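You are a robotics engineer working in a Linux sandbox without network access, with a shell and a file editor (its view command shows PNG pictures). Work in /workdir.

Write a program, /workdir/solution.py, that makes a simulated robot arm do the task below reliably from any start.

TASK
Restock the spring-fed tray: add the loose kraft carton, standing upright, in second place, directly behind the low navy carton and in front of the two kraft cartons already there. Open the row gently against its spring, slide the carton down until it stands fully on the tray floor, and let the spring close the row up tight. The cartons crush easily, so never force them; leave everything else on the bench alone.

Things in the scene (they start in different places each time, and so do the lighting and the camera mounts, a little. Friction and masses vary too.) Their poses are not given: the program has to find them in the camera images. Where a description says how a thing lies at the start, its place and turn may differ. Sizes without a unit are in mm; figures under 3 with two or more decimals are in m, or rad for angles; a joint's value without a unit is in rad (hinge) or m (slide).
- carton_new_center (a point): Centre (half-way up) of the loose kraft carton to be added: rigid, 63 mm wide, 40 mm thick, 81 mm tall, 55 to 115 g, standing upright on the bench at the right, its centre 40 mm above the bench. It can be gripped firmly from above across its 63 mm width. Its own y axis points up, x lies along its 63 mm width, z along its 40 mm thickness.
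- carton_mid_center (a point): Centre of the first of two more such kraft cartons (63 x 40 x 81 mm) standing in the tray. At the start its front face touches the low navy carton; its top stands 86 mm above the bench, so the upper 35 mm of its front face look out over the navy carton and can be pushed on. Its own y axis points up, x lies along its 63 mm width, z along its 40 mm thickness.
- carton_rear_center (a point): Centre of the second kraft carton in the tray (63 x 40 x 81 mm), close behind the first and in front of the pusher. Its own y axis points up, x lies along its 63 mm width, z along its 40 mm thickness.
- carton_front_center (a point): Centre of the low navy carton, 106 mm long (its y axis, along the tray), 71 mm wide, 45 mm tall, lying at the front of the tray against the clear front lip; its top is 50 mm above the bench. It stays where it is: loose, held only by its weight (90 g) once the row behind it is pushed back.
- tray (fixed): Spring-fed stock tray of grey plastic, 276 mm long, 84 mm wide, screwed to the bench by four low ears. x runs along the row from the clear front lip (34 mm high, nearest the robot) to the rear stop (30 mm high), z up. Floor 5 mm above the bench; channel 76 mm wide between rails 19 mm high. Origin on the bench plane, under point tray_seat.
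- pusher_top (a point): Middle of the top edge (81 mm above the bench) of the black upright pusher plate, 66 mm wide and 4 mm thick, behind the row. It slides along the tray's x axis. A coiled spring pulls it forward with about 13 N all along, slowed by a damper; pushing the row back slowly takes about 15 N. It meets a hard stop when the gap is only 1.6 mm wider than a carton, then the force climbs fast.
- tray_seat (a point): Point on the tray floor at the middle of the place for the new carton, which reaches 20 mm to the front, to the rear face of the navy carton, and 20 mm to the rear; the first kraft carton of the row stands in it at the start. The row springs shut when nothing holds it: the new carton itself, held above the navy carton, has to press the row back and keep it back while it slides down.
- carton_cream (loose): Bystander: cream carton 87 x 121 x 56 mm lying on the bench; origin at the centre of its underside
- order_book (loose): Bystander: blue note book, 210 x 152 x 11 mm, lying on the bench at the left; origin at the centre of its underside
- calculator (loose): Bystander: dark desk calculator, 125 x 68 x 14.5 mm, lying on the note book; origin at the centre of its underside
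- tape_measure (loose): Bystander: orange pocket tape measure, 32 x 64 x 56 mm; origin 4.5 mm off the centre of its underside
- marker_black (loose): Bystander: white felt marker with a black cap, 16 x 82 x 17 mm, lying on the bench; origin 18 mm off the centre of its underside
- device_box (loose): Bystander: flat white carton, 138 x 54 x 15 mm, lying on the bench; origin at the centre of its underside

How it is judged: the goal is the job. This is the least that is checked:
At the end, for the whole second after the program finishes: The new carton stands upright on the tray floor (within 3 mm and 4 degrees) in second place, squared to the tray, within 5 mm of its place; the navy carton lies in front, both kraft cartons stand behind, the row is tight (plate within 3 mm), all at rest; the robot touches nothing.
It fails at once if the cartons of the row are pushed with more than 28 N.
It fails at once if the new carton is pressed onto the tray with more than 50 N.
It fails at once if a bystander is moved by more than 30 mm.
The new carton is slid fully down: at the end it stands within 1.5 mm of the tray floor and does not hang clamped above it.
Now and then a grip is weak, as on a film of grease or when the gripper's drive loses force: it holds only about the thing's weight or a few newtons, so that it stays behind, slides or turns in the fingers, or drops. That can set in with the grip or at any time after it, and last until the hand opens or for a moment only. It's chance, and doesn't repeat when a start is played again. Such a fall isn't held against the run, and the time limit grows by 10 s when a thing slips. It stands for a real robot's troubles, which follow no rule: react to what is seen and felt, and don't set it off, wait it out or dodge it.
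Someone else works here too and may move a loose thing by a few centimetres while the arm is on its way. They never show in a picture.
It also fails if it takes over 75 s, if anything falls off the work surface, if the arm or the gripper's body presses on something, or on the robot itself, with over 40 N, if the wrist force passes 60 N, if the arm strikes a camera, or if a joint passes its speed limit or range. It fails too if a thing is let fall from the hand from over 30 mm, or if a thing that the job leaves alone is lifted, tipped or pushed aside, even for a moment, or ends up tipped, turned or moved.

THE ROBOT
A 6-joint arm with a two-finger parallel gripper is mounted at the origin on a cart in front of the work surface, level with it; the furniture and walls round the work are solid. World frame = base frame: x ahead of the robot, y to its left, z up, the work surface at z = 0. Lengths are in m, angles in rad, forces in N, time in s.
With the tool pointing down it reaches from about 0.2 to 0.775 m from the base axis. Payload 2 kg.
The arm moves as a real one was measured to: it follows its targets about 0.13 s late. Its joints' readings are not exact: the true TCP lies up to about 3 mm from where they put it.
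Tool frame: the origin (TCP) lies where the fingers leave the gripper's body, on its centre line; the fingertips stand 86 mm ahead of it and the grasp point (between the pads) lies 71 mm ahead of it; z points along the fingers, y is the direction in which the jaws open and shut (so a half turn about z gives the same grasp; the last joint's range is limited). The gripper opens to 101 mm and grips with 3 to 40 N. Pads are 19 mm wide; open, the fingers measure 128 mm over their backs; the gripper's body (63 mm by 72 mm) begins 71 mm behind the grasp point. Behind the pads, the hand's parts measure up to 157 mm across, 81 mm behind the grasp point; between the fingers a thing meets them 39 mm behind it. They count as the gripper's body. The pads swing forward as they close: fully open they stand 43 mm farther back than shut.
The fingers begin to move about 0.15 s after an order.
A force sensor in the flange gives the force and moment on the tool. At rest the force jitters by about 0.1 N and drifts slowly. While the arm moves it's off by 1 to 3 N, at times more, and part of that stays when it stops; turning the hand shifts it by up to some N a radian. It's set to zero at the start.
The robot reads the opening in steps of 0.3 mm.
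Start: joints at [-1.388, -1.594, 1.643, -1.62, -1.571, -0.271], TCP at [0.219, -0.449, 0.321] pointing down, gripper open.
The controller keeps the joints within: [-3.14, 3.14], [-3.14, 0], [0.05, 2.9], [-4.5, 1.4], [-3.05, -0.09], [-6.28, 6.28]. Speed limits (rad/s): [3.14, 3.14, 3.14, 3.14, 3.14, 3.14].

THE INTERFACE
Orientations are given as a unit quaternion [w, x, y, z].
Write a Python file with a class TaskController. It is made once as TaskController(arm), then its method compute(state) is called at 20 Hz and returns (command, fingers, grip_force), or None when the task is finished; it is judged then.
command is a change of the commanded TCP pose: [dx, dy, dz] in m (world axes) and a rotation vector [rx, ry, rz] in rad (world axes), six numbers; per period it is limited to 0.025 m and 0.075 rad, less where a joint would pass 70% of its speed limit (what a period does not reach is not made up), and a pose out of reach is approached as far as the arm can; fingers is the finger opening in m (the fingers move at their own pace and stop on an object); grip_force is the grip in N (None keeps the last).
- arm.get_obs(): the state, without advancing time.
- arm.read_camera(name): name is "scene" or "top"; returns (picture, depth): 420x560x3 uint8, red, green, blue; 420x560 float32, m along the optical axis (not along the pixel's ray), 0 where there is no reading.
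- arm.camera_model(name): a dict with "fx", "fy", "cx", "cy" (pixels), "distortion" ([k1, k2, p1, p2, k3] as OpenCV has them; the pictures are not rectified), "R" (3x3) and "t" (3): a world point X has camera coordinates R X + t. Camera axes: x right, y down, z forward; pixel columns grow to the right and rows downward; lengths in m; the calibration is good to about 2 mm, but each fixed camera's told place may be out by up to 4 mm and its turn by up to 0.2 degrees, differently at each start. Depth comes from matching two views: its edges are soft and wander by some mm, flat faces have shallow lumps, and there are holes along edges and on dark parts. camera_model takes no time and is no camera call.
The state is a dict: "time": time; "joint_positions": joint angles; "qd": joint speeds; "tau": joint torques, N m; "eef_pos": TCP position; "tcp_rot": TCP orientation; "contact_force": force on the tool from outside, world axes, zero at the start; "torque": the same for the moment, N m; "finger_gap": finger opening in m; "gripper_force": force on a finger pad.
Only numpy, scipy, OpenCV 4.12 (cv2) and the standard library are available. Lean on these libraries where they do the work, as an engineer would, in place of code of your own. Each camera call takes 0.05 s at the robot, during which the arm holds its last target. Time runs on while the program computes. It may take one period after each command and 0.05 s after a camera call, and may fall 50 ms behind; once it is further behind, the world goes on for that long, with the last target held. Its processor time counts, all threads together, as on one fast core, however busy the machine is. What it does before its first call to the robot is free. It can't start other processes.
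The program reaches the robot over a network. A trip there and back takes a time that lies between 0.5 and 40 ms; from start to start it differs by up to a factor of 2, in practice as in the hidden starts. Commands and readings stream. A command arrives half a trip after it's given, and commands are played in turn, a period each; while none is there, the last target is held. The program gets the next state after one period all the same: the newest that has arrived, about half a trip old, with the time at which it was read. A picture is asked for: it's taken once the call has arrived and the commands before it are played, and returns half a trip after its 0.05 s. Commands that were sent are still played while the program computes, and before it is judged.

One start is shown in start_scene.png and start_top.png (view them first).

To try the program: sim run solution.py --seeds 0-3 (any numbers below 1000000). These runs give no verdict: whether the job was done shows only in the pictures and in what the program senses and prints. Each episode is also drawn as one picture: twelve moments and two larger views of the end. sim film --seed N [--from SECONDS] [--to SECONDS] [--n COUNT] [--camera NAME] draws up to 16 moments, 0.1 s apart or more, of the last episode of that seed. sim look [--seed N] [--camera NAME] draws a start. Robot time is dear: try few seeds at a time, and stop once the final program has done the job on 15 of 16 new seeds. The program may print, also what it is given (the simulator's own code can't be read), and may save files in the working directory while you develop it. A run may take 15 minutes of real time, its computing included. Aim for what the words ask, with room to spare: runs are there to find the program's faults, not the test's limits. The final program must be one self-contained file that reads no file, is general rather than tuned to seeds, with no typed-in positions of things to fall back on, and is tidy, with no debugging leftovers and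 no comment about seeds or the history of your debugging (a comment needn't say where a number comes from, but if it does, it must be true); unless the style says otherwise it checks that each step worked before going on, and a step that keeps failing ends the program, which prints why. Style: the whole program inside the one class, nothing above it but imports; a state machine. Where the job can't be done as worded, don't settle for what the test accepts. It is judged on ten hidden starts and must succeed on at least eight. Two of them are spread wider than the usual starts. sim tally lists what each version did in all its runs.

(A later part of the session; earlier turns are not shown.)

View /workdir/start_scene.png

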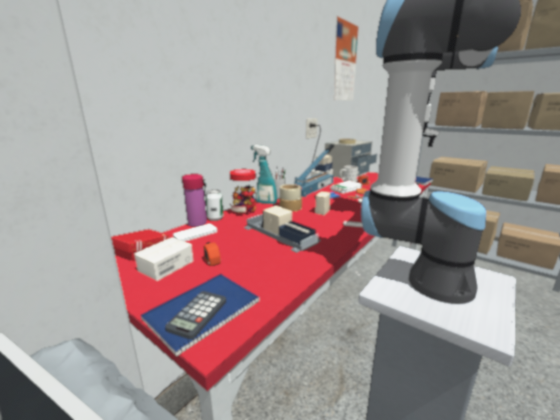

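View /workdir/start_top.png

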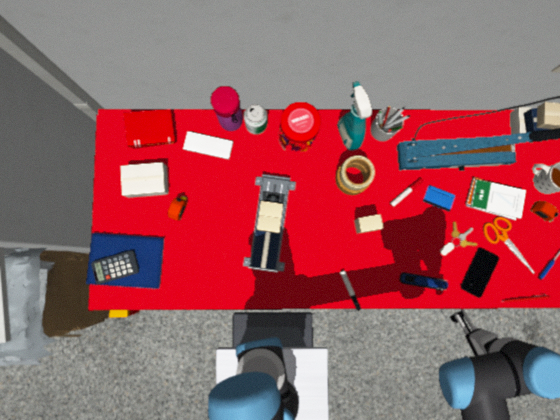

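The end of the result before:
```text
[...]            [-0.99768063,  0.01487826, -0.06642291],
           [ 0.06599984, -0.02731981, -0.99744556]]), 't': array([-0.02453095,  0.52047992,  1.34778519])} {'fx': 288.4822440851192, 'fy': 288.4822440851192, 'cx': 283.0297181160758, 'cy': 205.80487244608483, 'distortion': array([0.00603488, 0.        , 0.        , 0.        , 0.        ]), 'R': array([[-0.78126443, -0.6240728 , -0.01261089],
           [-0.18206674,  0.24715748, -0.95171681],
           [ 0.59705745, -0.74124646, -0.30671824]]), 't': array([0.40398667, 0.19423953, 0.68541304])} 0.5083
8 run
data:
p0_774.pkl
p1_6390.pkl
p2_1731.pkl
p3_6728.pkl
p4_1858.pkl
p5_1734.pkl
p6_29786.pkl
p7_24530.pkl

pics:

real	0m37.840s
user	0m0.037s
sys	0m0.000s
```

```bash
cd /workdir; cat > view.py <<'E'
import numpy as np, pickle, glob, cv2
def cloud(m,depth):
    h,w=depth.shape
    u,v=np.meshgrid(np.arange(w),np.arange(h))
    K=np.array([[m['fx'],0,m['cx']],[0,m['fy'],m['cy']],[0,0,1]])
    n=cv2.undistortPoints(np.stack([u,v],-1).reshape(-1,1,2).astype(float),K,m['distortion']).reshape(h,w,2)
    P=np.concatenate([n,np.ones((h,w,1))],-1)*depth[...,None]
    return (P-m['t'])@m['R']
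if __name__=='__main__':
  rows=[];rs=[]
  for f in sorted(glob.glob('data/p*.pkl')):
    d=pickle.load(open(f,'rb'))
    im,de=d['top'][0]
    P=cloud(d['top_m'],de)
    z=np.clip((P[...,2]+.01)/.11,0,1)
    c=cv2.applyColorMap((z*255).astype(np.uint8),cv2.COLORMAP_JET); c[de==0]=0
    sl=np.s_[140:310,200:430]
    rows.append(cv2.resize(np.hstack([im[sl][...,::-1],c[sl]]),None,fx=2,fy=2,interpolation=cv2.INTER_NEAREST))
    im,de=d['scene'][0]
    P=cloud(d['scene_m'],de)
    z=np.clip((P[...,2]+.01)/.11,0,1)
    c=cv2.applyColorMap((z*255).astype(np.uint8),cv2.COLORMAP_JET); c[de==0]=0
    sl=np.s_[165:280,220:373]
    rs.append(cv2.resize(np.hstack([im[sl][...,::-1],c[sl]]),None,fx=3,fy=3,interpolation=cv2.INTER_NEAREST))
  cv2.imwrite('a.png',np.hstack([np.vstack(rows[:4]),np.vstack(rows[4:8])]))
  cv2.imwrite('b.png',np.hstack([np.vstack(rs[:4]),np.vstack(rs[4:8])]))
E
python3 view.py; python3 -c "import matplotlib"
```

View /workdir/a.png

View /workdir/b.png

```text
Traceback (most recent call last):
  File "<string>", line 1, in <module>
    import matplotlib
ModuleNotFoundError: No module named 'matplotlib'
```

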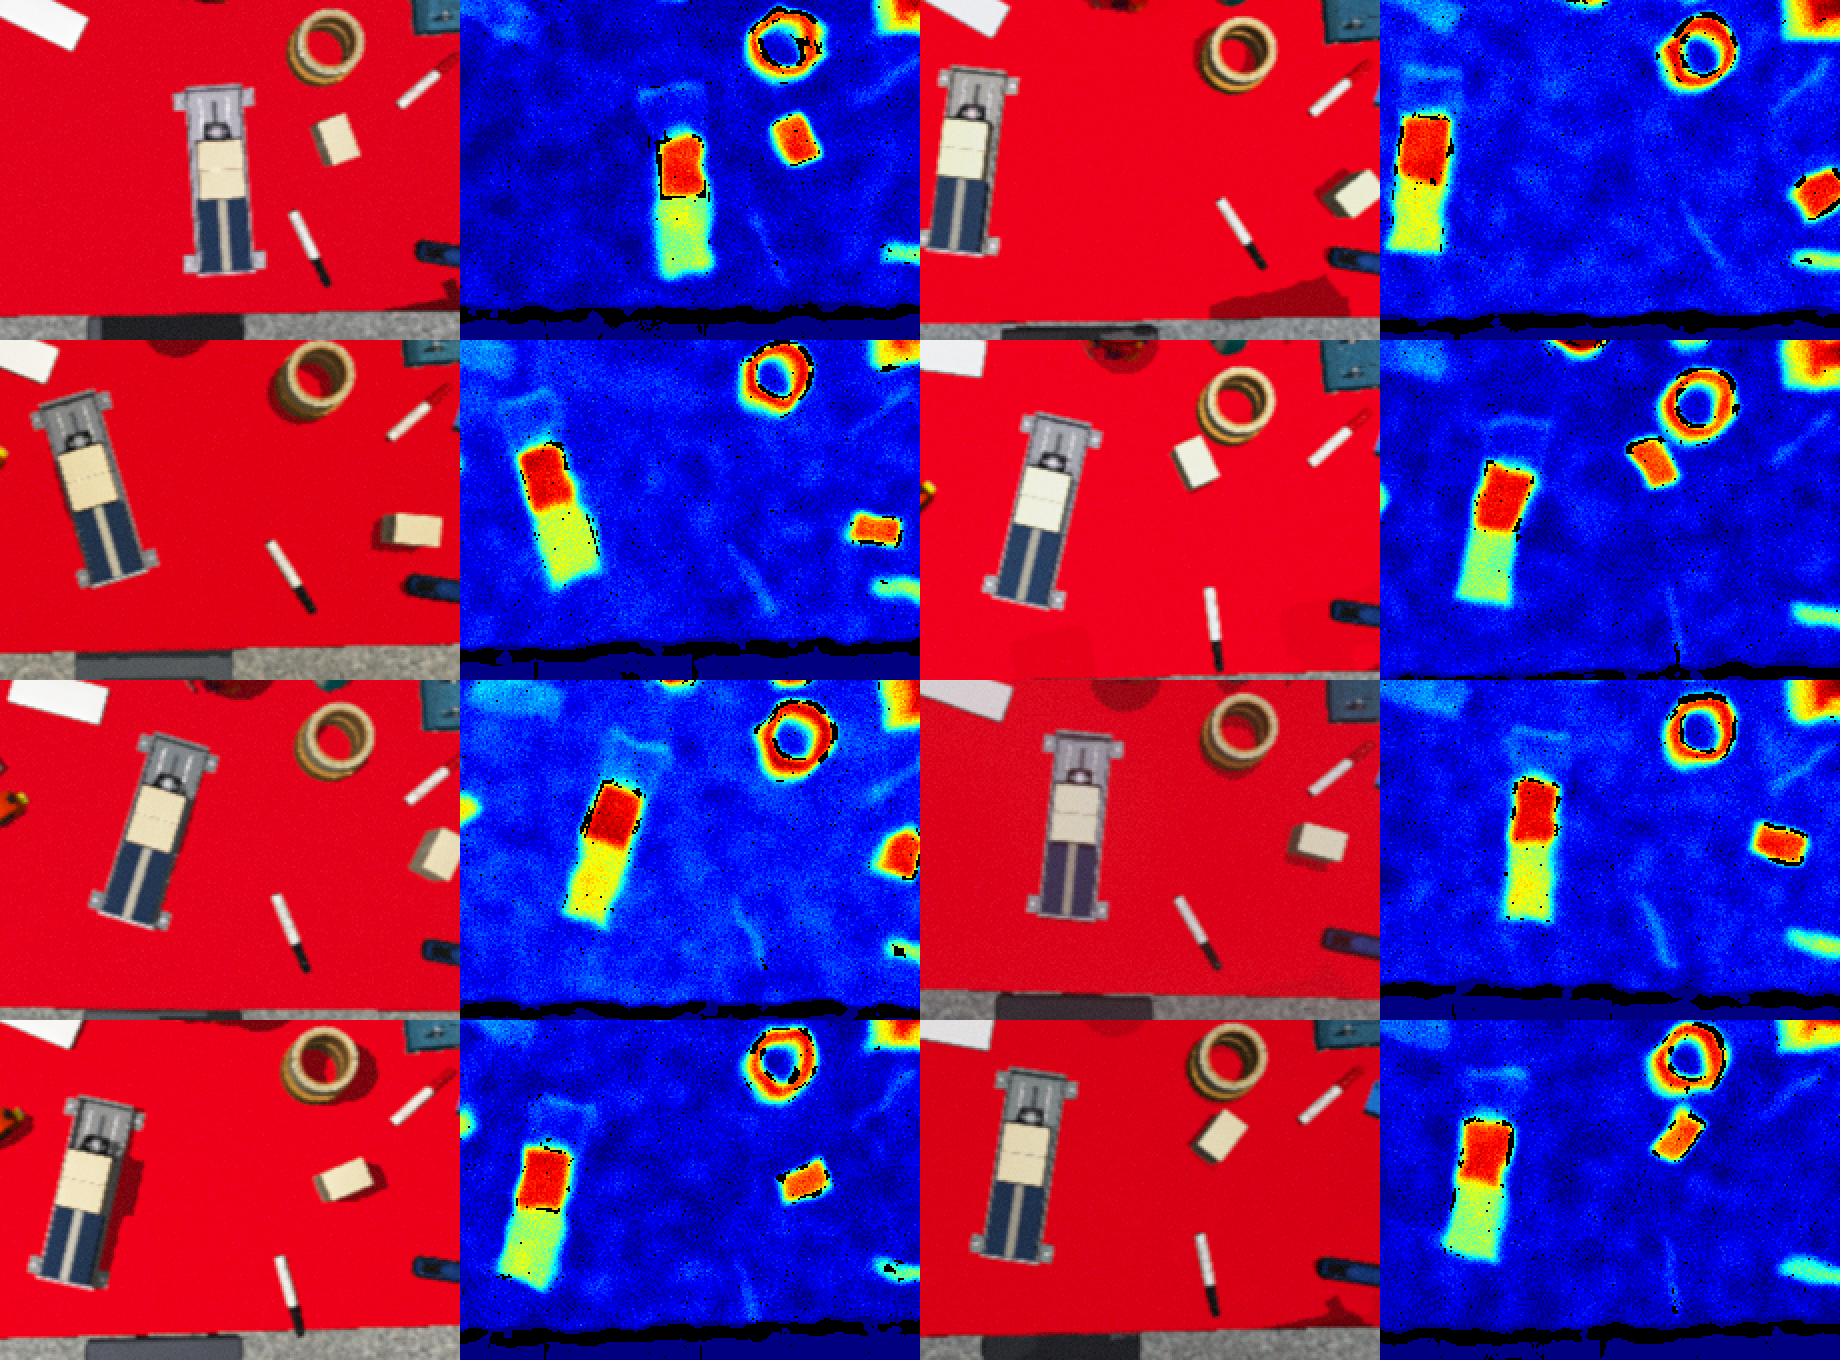

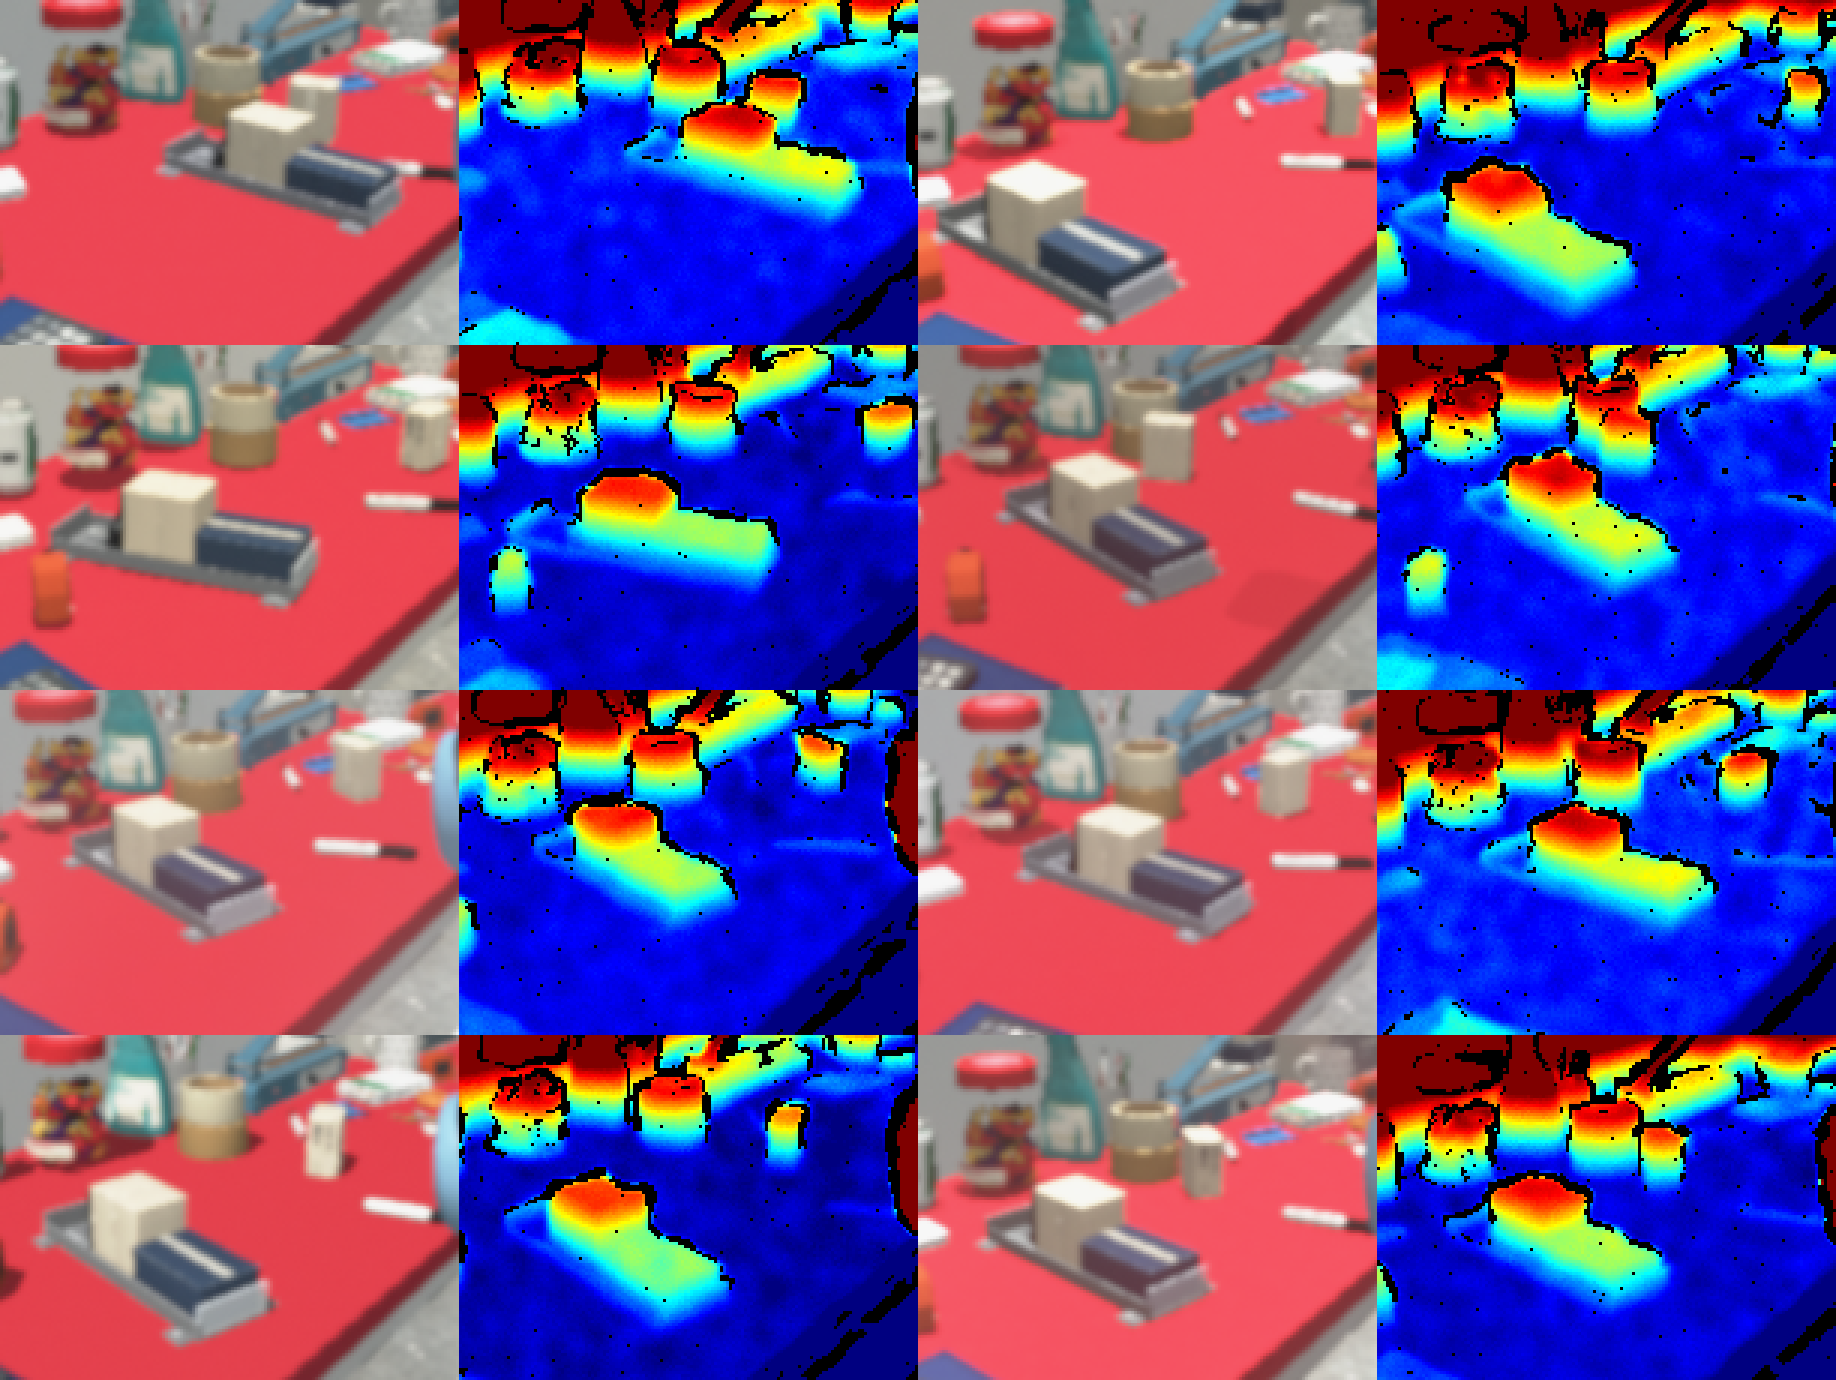

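```bash
cd /workdir; cat > v2.py <<'E'
from view import *
out=[]
for f in sorted(glob.glob('data/p*.pkl')):
    d=pickle.load(open(f,'rb'))
    im=np.mean([x[0] for x in d['top']],0); de=d['top'][0][1]
    P=cloud(d['top_m'],de)
    m=((P[...,2]>.035)&(P[...,2]<.11)&(de>0)).astype(np.uint8); m[:165]=0;m[300:]=0;m[:,:200]=0;m[:,335:]=0
    n,l,s,c=cv2.connectedComponentsWithStats(m); i=1+np.argmax(s[1:,4]); u,v=c[i].astype(int)
    print(f,np.median(P[l==i],0), -d['top_m']['t']@d['top_m']['R'], -d['scene_m']['t']@d['scene_m']['R'], np.std([x[0] for x in d['top']],0).mean(), np.std([x[1] for x in d['top']],0)[200:280,300:350].mean())
    out.append(cv2.resize(im[v-70:v+45,u-32:u+32,::-1].astype(np.uint8),None,fx=7,fy=7,interpolation=cv2.INTER_CUBIC))
cv2.imwrite('a.png',np.vstack([np.hstack(out[:4]),np.hstack(out[4:])]))
E
python3 v2.py
```

View /workdir/a.png

```text
data/p0_774.pkl [ 0.41603648 -0.0921824   0.05191054] [ 0.42808944 -0.01254302  1.40532863] [-0.03997266  0.71646523  0.41666687] 1.9160702432562655 0.039154936
data/p1_6390.pkl [0.45743498 0.07799255 0.0554822 ] [ 0.42808778 -0.00542428  1.38335534] [-0.02954494  0.72495286  0.40655711] 1.8964045709012403 0.01357913
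data/p2_1731.pkl [0.48807243 0.02884115 0.06014212] [0.42583799 0.00602128 1.3862511 ] [-0.04485082  0.70715221  0.40197254] 1.9141524846811708 0.009408736
data/p3_6728.pkl [0.44072872 0.114972   0.05294318] [ 0.41260641 -0.01199239  1.40998981] [-0.04887488  0.70524079  0.41254764] 1.83826038435636 0.012127684
data/p4_1858.pkl [0.46758505 0.16234822 0.05824462] [ 0.4036585  -0.00638028  1.41024778] [-0.03890246  0.73354773  0.4040716 ] 1.8166211226567988 0.015268255
data/p5_1734.pkl [0.47303745 0.05047052 0.05183253] [ 0.42986771 -0.00692718  1.38082721] [-0.0332708   0.72788109  0.42642258] 1.768931623384413 0.01892843
data/p6_29786.pkl [ 0.47451697 -0.00369351  0.05772979] [ 0.41232293 -0.02560319  1.40971529] [-0.02759529  0.73334053  0.42760605] 2.104458754619012 0.012851075
data/p7_24530.pkl [0.47308118 0.05683741 0.05278004] [0.42991056 0.00455833 1.37955868] [-0.05824599  0.71216933  0.40018434] 1.9471381004273944 0.017819092
```

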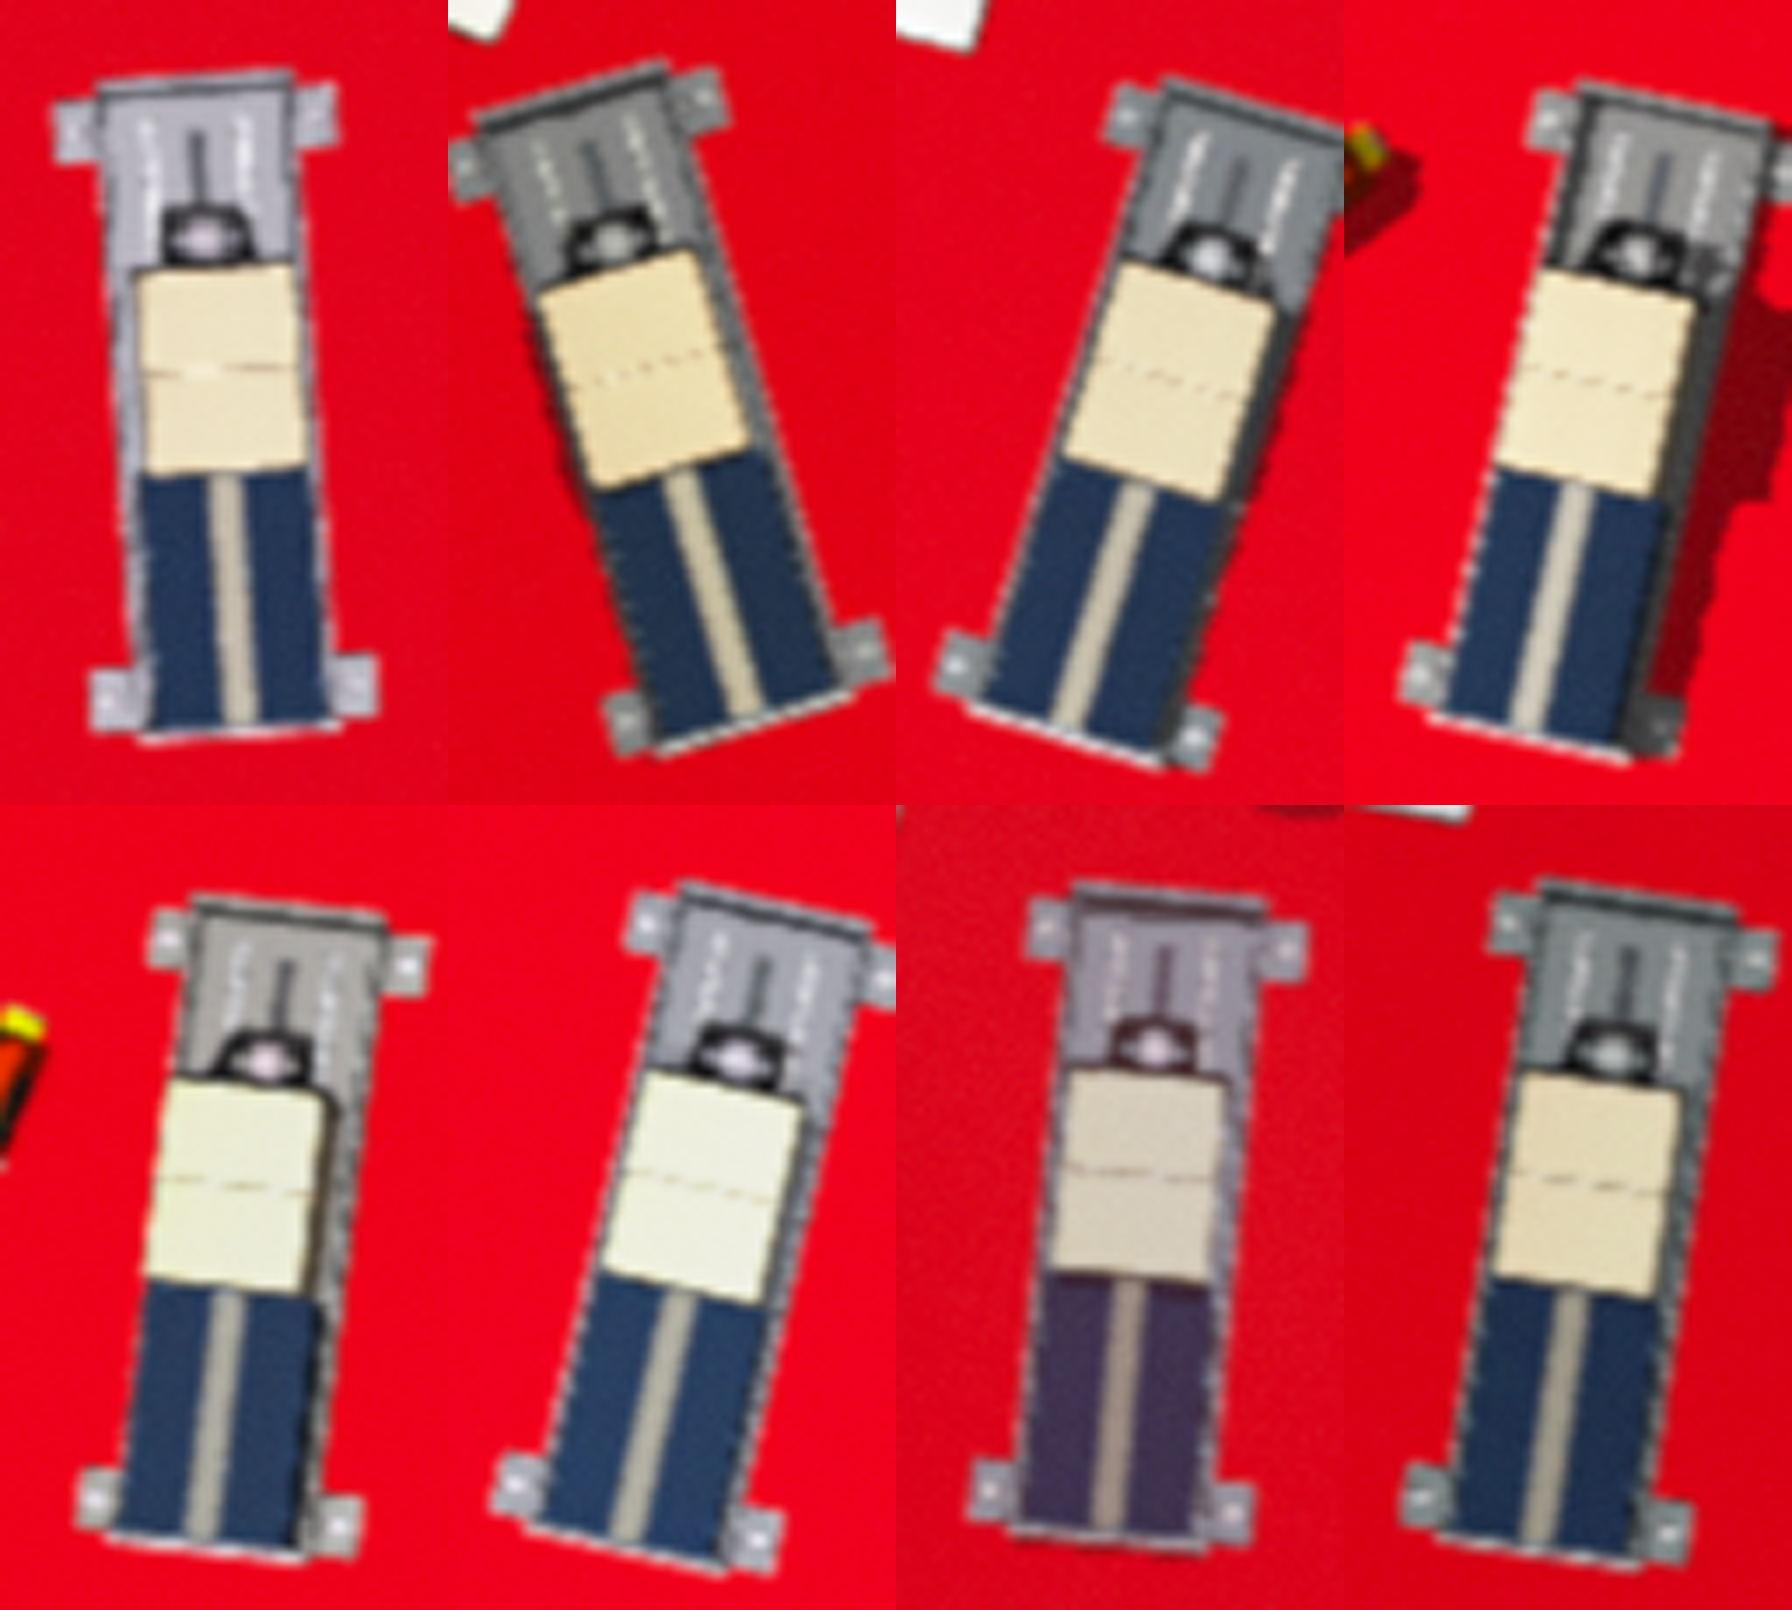

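```bash
cd /workdir; cat > v3.py <<'E'
from view import *
from scipy.ndimage import map_coordinates
def proj(m,X):
    c=X@m['R'].T+m['t']; n=c[...,:2]/c[...,2:]; n=n*(1+m['distortion'][0]*(n**2).sum(-1,keepdims=True))
    return n*m['fx']+[m['cx'],m['cy']]
def samp(m,ch,X):
    p=proj(m,X); return map_coordinates(ch,[p[...,1],p[...,0]],order=1)
def Rz(a): return np.array([[np.cos(a),-np.sin(a),0],[np.sin(a),np.cos(a),0],[0,0,1]])
def edge(m,ch,pts,n,reach=.009):
    s=np.arange(-reach,reach+1e-9,.0005)
    pr=samp(m,ch,pts[:,None]+s[None,:,None]*n)
    g=-np.diff(pr,axis=1); sm=(s[1:]+s[:-1])/2
    w=np.maximum(g-.4*g.max(1,keepdims=True),0)
    return (w*sm).sum(1)/(w.sum(1)+1e-9)
for f in sorted(glob.glob('data/p*.pkl')):
  d=pickle.load(open(f,'rb')); m=d['top_m']
  for k in (0,1):
    im=d['top'][k][0].astype(float); de=d['top'][k][1]
    P=cloud(m,de)
    mk=((P[...,2]>.035)&(P[...,2]<.11)&(de>0)).astype(np.uint8); mk[:165]=0;mk[300:]=0;mk[:,:200]=0;mk[:,335:]=0
    n,l,s,c=cv2.connectedComponentsWithStats(mk); i=1+np.argmax(s[1:,4])
    Q=P[l==i][:,:2]; c=Q.mean(0); v=np.linalg.svd(Q-c,full_matrices=False)[2][0]; v*=np.sign(v[0]); yaw=np.arctan2(v[1],v[0])
    o=np.r_[c+v*.033,0]
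    G=im[...,1]; red=im[...,0]-im[...,1]
    def line(ch,a,b,nrm,N=20):
        R=Rz(yaw); t=np.linspace(0,1,N)[:,None]; L=np.array(a)*(1-t)+np.array(b)*t
        e=edge(m,ch,o+L@R.T,R@np.array(nrm,float)); 
        u=np.linalg.norm(L-L[0],axis=1); u-=u.mean()
        p=np.polyfit(u,e,1); return p[1]*1e3,np.degrees(p[0])
    for it in range(4):
        kl=line(G,(-.014,.0315,.086),(.054,.0315,.086),(0,1,0)); kr=line(G,(-.014,-.0315,.086),(.054,-.0315,.086),(0,-1,0))
        kf=line(G,(-.02,-.026,.086),(-.02,.026,.086),(-1,0,0)); kb=line(G,(.06,-.026,.086),(.06,.026,.086),(1,0,0))
        sl=line(G,(-.12,.007,.05),(-.028,.007,.05),(0,1,0)); sr=line(G,(-.12,-.007,.05),(-.028,-.007,.05),(0,-1,0))
        yk=(kl[0]-kr[0])/2e3; ys=(sl[0]-sr[0])/2e3
        dy=(yk-ys)/.094; yaw0=yaw
        o=o+Rz(yaw)@[(kb[0]-kf[0])/2e3,yk-.02*dy,0]; yaw+=dy
    cam=Rz(yaw).T@(-m['t']@m['R']-o)
    zl=.019 if cam[1]<.042 else 0; zr=.019 if cam[1]>-.042 else 0
    tl=line(-red,(-.095,.042,zl),(-.03,.042,zl),(0,1,0)); tr=line(-red,(-.095,-.042,zr),(-.03,-.042,zr),(0,-1,0))
    ul=line(-red,(.07,.042,zl),(.115,.042,zl),(0,1,0)); ur=line(-red,(.07,-.042,zr),(.115,-.042,zr),(0,-1,0))
    tb=line(-red,(.146,-.03,.03),(.146,.03,.03),(1,0,0));tf=line(-red,(-.13,-.03,.034),(-.13,.03,.034),(-1,0,0))
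    F=lambda x:'(%5.2f %5.2f)'%x
    print(f[5:7],o.round(4)[:2],'%.2f'%np.degrees(yaw),'k',*map(F,(kl,kr,kf,kb)),'s',*map(F,(sl,sr)),'tray %.2f %.2f | %.2f %.2f'%(tl[0],tr[0],ul[0],ur[0]),'yaw %.2f'%np.degrees(((ul[0]-ur[0])-(tl[0]-tr[0]))/2/155),F(tb),F(tf))
E
python3 v3.py
```

```text
p0 [ 0.4512 -0.0919] 1.76 k ( 1.17  0.77) ( 1.17 -1.88) ( 0.13  0.33) ( 0.13 -0.78) s (-0.36  1.06) (-0.36 -1.23) tray 0.81 0.22 | 3.87 -2.65 yaw 1.10 ( 0.62 -1.17) ( 0.19  1.21)
p0 [ 0.4512 -0.092 ] 1.66 k ( 1.15  0.81) ( 1.15 -2.11) ( 0.11  0.48) ( 0.11 -0.86) s (-0.33  1.39) (-0.33 -1.20) tray 0.84 0.27 | 4.15 -2.89 yaw 1.20 ( 0.63 -1.15) ( 0.15  1.18)
p1 [0.4882 0.083 ] 15.58 k ( 0.17 -0.04) ( 0.17  0.19) ( 0.30 -0.22) ( 0.30  0.18) s (-0.33 -0.18) (-0.33  0.15) tray 0.47 0.47 | 0.53 0.83 yaw -0.05 ( 0.39  0.15) ( 0.76 -0.15)
p1 [0.4882 0.083 ] 15.59 k ( 0.22  0.08) ( 0.22  0.29) ( 0.29 -0.23) ( 0.29 -0.02) s (-0.29 -0.24) (-0.29  0.11) tray 0.48 0.37 | 0.56 0.94 yaw -0.09 ( 0.39  0.10) ( 0.80 -0.07)
p2 [0.5156 0.0201] -16.18 k ( 1.45 -0.53) ( 1.45  0.60) ( 0.34 -0.56) ( 0.34  0.27) s (-0.33 -0.55) (-0.33  0.64) tray -0.37 1.81 | -1.97 4.20 yaw -0.74 ( 0.56  0.34) ( 0.57 -0.50)
p2 [0.5156 0.0201] -16.18 k ( 1.46 -0.14) ( 1.47  0.23) ( 0.31 -0.35) ( 0.31  0.39) s (-0.41 -0.61) (-0.41  0.66) tray -0.43 1.82 | -1.89 4.22 yaw -0.71 ( 0.54  0.40) ( 0.55 -0.54)
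p3 [0.4704 0.1094] -13.58 k ( 1.21 -0.42) ( 1.21  0.46) ( 0.28 -0.20) ( 0.28  0.28) s (-0.20 -0.40) (-0.20  0.39) tray -0.70 0.57 | -1.80 3.75 yaw -0.79 ( 0.28  0.64) ( 0.37 -0.50)
p3 [0.4704 0.1094] -13.61 k ( 1.21 -0.36) ( 1.21  0.42) ( 0.30 -0.22) ( 0.30  0.03) s (-0.19 -0.42) (-0.20  0.30) tray -0.72 0.64 | -1.74 3.85 yaw -0.78 ( 0.26  0.64) ( 0.43 -0.46)
p4 [0.4933 0.1614] -7.49 k ( 0.56 -0.07) ( 0.56  0.15) ( 0.05  0.16) ( 0.05 -0.95) s (-0.51 -0.21) (-0.51 -0.17) tray -1.14 0.21 | -0.49 0.29 yaw 0.11 ( 0.07 -0.15) ( 0.01  0.16)
p4 [0.4934 0.1614] -7.47 k ( 0.56 -0.02) ( 0.56  0.08) ( 0.07  0.21) ( 0.07 -0.85) s (-0.54 -0.01) (-0.54  0.05) tray -1.11 0.22 | -0.49 0.35 yaw 0.09 ( 0.06  0.00) ( 0.05  0.16)
p5 [0.4952 0.0443] -13.80 k ( 1.34 -0.82) ( 1.34  0.72) ( 0.15 -0.63) ( 0.15  0.42) s (-0.46 -0.70) (-0.46  0.77) tray -0.69 0.96 | -2.77 3.01 yaw -0.76 (-0.12  1.12) (-0.33 -0.85)
p5 [0.4951 0.0443] -13.82 k ( 1.38 -0.86) ( 1.38  0.73) ( 0.19 -0.57) ( 0.19  0.38) s (-0.46 -0.74) (-0.45  0.77) tray -0.74 0.99 | -2.79 3.00 yaw -0.75 (-0.09  0.97) (-0.39 -0.82)
p6 [ 0.5012 -0.0045] -2.87 k ( 2.07 -1.01) ( 2.02  0.75) ( 0.03 -0.85) ( 0.03  0.99) s (-0.57 -1.11) (-0.57  1.33) tray 0.18 1.18 | -3.64 4.34 yaw -1.29 ( 1.02  1.35) ( 1.57 -1.28)
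p6 [ 0.5012 -0.0047] -3.02 k ( 2.35 -0.58) ( 2.05  0.45) ( 0.01 -0.46) ( 0.00  1.04) s (-0.52 -1.03) (-0.53  1.22) tray 0.15 1.20 | -3.23 4.13 yaw -1.17 ( 1.03  1.36) ( 1.60 -1.08)
p7 [0.4997 0.0551] -8.62 k ( 0.93 -0.29) ( 0.93  0.72) ( 0.08 -0.56) ( 0.08  0.39) s (-0.57 -0.83) (-0.57  0.65) tray -0.05 0.99 | -1.92 2.89 yaw -0.70 ( 0.67  0.91) ( 0.12 -0.38)
p7 [0.4997 0.0551] -8.61 k ( 0.93 -0.48) ( 0.93  0.60) ( 0.07 -0.49) ( 0.07  0.35) s (-0.53 -0.76) (-0.53  0.71) tray 0.01 1.00 | -1.88 2.98 yaw -0.71 ( 0.71  0.77) ( 0.08 -0.51)
```

```bash
cd /workdir; cat > base.py <<'E'
import cv2
import numpy as np
from scipy.ndimage import map_coordinates
from scipy.spatial.transform import Rotation


class Base:
    DT = 0.05
    WIDTH, THICK, TALL = 0.063, 0.040, 0.081

    def __init__(self, arm):
        self.arm = arm
        self.cams = {}
        for name in ("top", "scene"):
            cam = dict(arm.camera_model(name))
            cam["K"] = np.array([[cam["fx"], 0, cam["cx"]], [0, cam["fy"], cam["cy"]], [0, 0, 1.0]])
            cam["eye"] = -cam["t"] @ cam["R"]
            grid = np.stack(np.meshgrid(np.arange(560.0), np.arange(420.0)), -1).reshape(-1, 1, 2)
            flat = cv2.undistortPoints(grid, cam["K"], np.asarray(cam["distortion"])).reshape(420, 560, 2)
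            cam["rays"] = (np.dstack([flat, np.ones((420, 560))]) @ cam["R"]).astype(np.float32)
            self.cams[name] = cam
        self.top = self.cams["top"]

    @staticmethod
    def yawed(yaw):
        return Rotation.from_euler("z", yaw)

    @staticmethod
    def project(cam, points):
        local = points @ cam["R"].T + cam["t"]
        flat = local[..., :2] / local[..., 2:]
        k1, k2 = cam["distortion"][:2]
        r2 = (flat ** 2).sum(-1, keepdims=True)
        return flat * (1 + k1 * r2 + k2 * r2 ** 2) * [cam["fx"], cam["fy"]] + [cam["cx"], cam["cy"]]

    def sample(self, cam, image, points):
        pixels = self.project(cam, points)
        return map_coordinates(image, [pixels[..., 1], pixels[..., 0]], order=1, mode="nearest")

    def edge_offsets(self, cam, image, points, normals, reach):
        steps = np.arange(-reach, reach + 1e-9, 0.0005)
        profile = self.sample(cam, image, points[:, None] + steps[None, :, None] * normals[:, None])
        fall = -np.diff(profile, axis=1)
        peak = fall.max(1)
        middle = (steps[1:] + steps[:-1]) / 2
        near = np.abs(middle - middle[fall.argmax(1)][:, None]) < 0.005
        weight = np.maximum(fall - 0.4 * peak[:, None], 0) * near
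        return (weight * middle).sum(1) / (weight.sum(1) + 1e-9), peak

    def fit_outline(self, pose, edges):
        pose = np.array(pose, float)
        for reach in (0.012, 0.009, 0.008, 0.008):
            turn = self.yawed(pose[2])
            rows, offsets = [], []
            for image, start, end, normal in edges:
                count = int(np.linalg.norm(np.subtract(end, start)) / 0.003) + 2
                arms = turn.apply(np.linspace(start, end, count))
                normals = np.tile(turn.apply([*normal, 0]), (count, 1))
                found, _ = self.edge_offsets(self.top, image, arms + [*pose[:2], 0], normals, reach)
                rows.append(np.c_[normals[:, :2], np.cross(arms, normals)[:, 2]])
                offsets.append(found)
            rows, offsets = np.vstack(rows), np.concatenate(offsets)
            weight = np.ones(len(offsets))
            for _ in range(5):
                step = np.linalg.lstsq(rows * weight[:, None], offsets * weight, rcond=None)[0]
                miss = offsets - rows @ step
                weight = 1 / np.sqrt(1 + (miss / 0.0015) ** 2)
            pose += step
        return pose, np.mean(np.abs(miss) < 0.002)

    def picture(self, name):
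        colour, depth = self.arm.read_camera(name)
        cam = self.cams[name]
        depth = np.where(depth > 0, depth, cv2.dilate(depth, np.ones((3, 3))))
        points = cam["rays"] * depth[..., None] + cam["eye"].astype(np.float32)
        points[depth == 0] = np.nan
        return colour.astype(np.float32), points

    def kraft_tops(self, colour, points, height):
        red, green, blue = np.moveaxis(colour, -1, 0)
        x, y, z = np.moveaxis(points, -1, 0)
        kraft = (green > 0.8 * red) & (green < 1.12 * red) & (blue > 0.6 * green) & (blue < 1.02 * green) & (green > 70)
        mask = kraft & (np.abs(z - height) < 0.025) & (x > 0.2) & (np.hypot(x, y) < 0.8)
        mask = cv2.morphologyEx(mask.astype(np.uint8), cv2.MORPH_CLOSE, np.ones((2, 2)))
        mask = cv2.morphologyEx(mask, cv2.MORPH_OPEN, cv2.getStructuringElement(cv2.MORPH_ELLIPSE, (9, 9)))
        count, labels = cv2.connectedComponents(mask)
        tops = []
        for label in range(1, count):
            rays = self.top["rays"][labels == label]
            flat = self.top["eye"] + rays * ((height - self.top["eye"][2]) / rays[:, 2:])
            centre, size, angle = cv2.minAreaRect((flat[:, :2] * 1000).astype(np.float32))
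            yaw = np.radians(angle) + (np.pi / 2 if size[0] > size[1] else 0)
            tops.append((np.array([*np.divide(centre, 1000), yaw]), np.sort(size) / 1000))
        return tops

    def rectangle(self, image, half_x, half_y, z):
        a, b = half_x - 0.005, half_y - 0.005
        return [(image, (s * half_x, -b, z), (s * half_x, b, z), (s, 0)) for s in (1, -1)] + \
               [(image, (-a, s * half_y, z), (a, s * half_y, z), (0, s)) for s in (1, -1)]

    def find_carton(self, colour, points):
        best = None
        for pose, size in self.kraft_tops(colour, points, self.TALL):
            if np.abs(size - [self.THICK, self.WIDTH]).max() < 0.014:
                pose, share = self.fit_outline(pose, self.rectangle(colour[..., 1], 0.02, 0.0315, self.TALL))
                print('carton',pose,size,share)
                if best is None or share > best[1]:
                    best = pose, share
        return best and best[0]

    def find_tray(self, colour, points):
        green = colour[..., 1]
        for pose, size in self.kraft_tops(colour, points, 0.086):
            if np.abs(size - [self.WIDTH, 0.08]).max() > 0.014:
                continue
            pose[2] = pose[2] % np.pi - np.pi / 2
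            pose, share = self.fit_outline(pose, self.rectangle(green, 0.04, 0.0315, 0.086))
            pose[:2] -= self.yawed(pose[2]).apply([0.02, 0, 0])[:2]
            eye = self.yawed(-pose[2]).apply(self.top["eye"] - [*pose[:2], 0])
            grey = green - colour[..., 0]
            edges = [(green, (-0.02, -0.024, 0.086), (-0.02, 0.024, 0.086), (-1, 0)),
                     (green, (0.06, -0.024, 0.086), (0.06, 0.024, 0.086), (1, 0))]
            for s in (1, -1):
                z = 0.019 if s * eye[1] < 0.042 else 0.0
                edges += [(grey, (a, s * 0.042, z), (b, s * 0.042, z), (0, s)) for a, b in ((-0.095, -0.03), (0.07, 0.115))]
            pose, share2 = self.fit_outline(pose, edges)
            print('tray',pose,np.degrees(pose[2]),size,share,share2)
            return pose
E
cat > off.py <<'E'
import pickle,glob,time,numpy as np
np.set_printoptions(precision=4,suppress=True,linewidth=200)
class Arm:
    def __init__(s,d): s.d=d; s.k=0
    def camera_model(s,n): return s.d[n+'_m']
    def read_camera(s,n): return s.d[n][s.k]
if __name__=='__main__':
  from base import Base
  for f in sorted(glob.glob('data/p*.pkl')):
    a=Arm(pickle.load(open(f,'rb'))); b=Base(a); print(f)
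    for a.k in (0,1):
        t=time.time(); c,p=b.picture('top'); b.find_tray(c,p); b.find_carton(c,p)
    print(time.time()-t)
E
python3 off.py
```

```text
data/p0_774.pkl
tray [ 0.4512 -0.0904  0.051 ] 2.9205758439608354 [0.0581 0.081 ] 0.8295454545454546 1.0
carton [ 0.5121 -0.2559  1.9075] [0.0453 0.0605] 1.0
tray [ 0.4511 -0.0904  0.0509] 2.9184700402484007 [0.0561 0.0785] 0.8295454545454546 1.0
carton [ 0.5121 -0.2558  1.9058] [0.0455 0.0587] 1.0
0.0337519645690918
data/p1_6390.pkl
tray [0.4883 0.0829 0.2703] 15.485664749999337 [0.0609 0.084 ] 1.0 1.0
carton [ 0.4265 -0.3676  3.0158] [0.0337 0.059 ] 1.0
tray [0.4883 0.0829 0.2703] 15.487835224146593 [0.0662 0.0875] 1.0 0.9913793103448276
carton [ 0.4265 -0.3676  3.0183] [0.0304 0.0583] 1.0
0.04519176483154297
data/p2_1731.pkl
tray [ 0.5151  0.0182 -0.297 ] -17.014636315427122 [0.0613 0.0826] 0.9886363636363636 1.0
carton [ 0.4875 -0.3887  1.0845] [0.047  0.0596] 0.9838709677419355
tray [ 0.5151  0.0182 -0.2963] -16.974121671962237 [0.0591 0.0862] 0.9886363636363636 1.0
carton [ 0.4874 -0.3887  1.0818] [0.0403 0.0595] 0.967741935483871
0.04212641716003418
data/p3_6728.pkl
tray [ 0.4701  0.1082 -0.2479] -14.205936088597186 [0.0631 0.0841] 1.0 0.9051724137931034
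carton [0.6277 0.3007 2.3575] [0.0446 0.0737] 0.6290322580645161
carton [ 0.482  -0.2681  0.3678] [0.0351 0.061 ] 1.0
tray [ 0.4701  0.1081 -0.2494] -14.290175890937666 [0.0653 0.0849] 1.0 0.8879310344827587
carton [0.6277 0.3007 2.364 ] [0.0406 0.0583] 0.5806451612903226
carton [ 0.482  -0.268   0.3663] [0.0342 0.0648] 1.0
0.0431971549987793
data/p4_1858.pkl
tray [ 0.4932  0.1608 -0.1288] -7.378363050274883 [0.0649 0.0877] 1.0 1.0
carton [ 0.4397 -0.402   0.6525] [0.0434 0.0622] 1.0
tray [ 0.4932  0.1608 -0.1287] -7.371510860911867 [0.0644 0.0872] 1.0 1.0
carton [ 0.4398 -0.402   0.6493] [0.0439 0.0619] 1.0
0.04033660888671875
data/p5_1734.pkl
tray [ 0.4947  0.0427 -0.255 ] -14.612632212844854 [0.0629 0.0845] 0.8977272727272727 1.0
carton [ 0.5599 -0.1778  1.9597] [0.0388 0.0627] 1.0
tray [ 0.4947  0.0426 -0.2547] -14.59318513523739 [0.0613 0.0866] 0.9204545454545454 1.0
carton [0.7988 0.0465 3.0574] [0.0316 0.0507] 0.3709677419354839
carton [ 0.5599 -0.1778  1.961 ] [0.0388 0.0617] 1.0
0.04426980018615723
data/p6_29786.pkl
tray [ 0.5011 -0.0065 -0.073 ] -4.180559323672891 [0.0576 0.0856] 0.7386363636363636 1.0
carton [ 0.4893 -0.3577  2.8935] [0.039  0.0626] 1.0
tray [ 0.5011 -0.0065 -0.0735] -4.21285738384788 [0.0633 0.0845] 0.7386363636363636 1.0
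carton [ 0.4893 -0.3578  2.8929] [0.0386 0.0621] 1.0
0.03517508506774902
data/p7_24530.pkl
tray [ 0.4995  0.0538 -0.1627] -9.322367952245951 [0.0626 0.0834] 0.9886363636363636 1.0
carton [ 0.5419 -0.2263  0.8952] [0.0355 0.0623] 1.0
tray [ 0.4995  0.0538 -0.163 ] -9.337025314687661 [0.0628 0.0795] 0.9772727272727273 0.9913793103448276
carton [ 0.542  -0.2263  0.8933] [0.04 0.06] 1.0
0.03260993957519531
```

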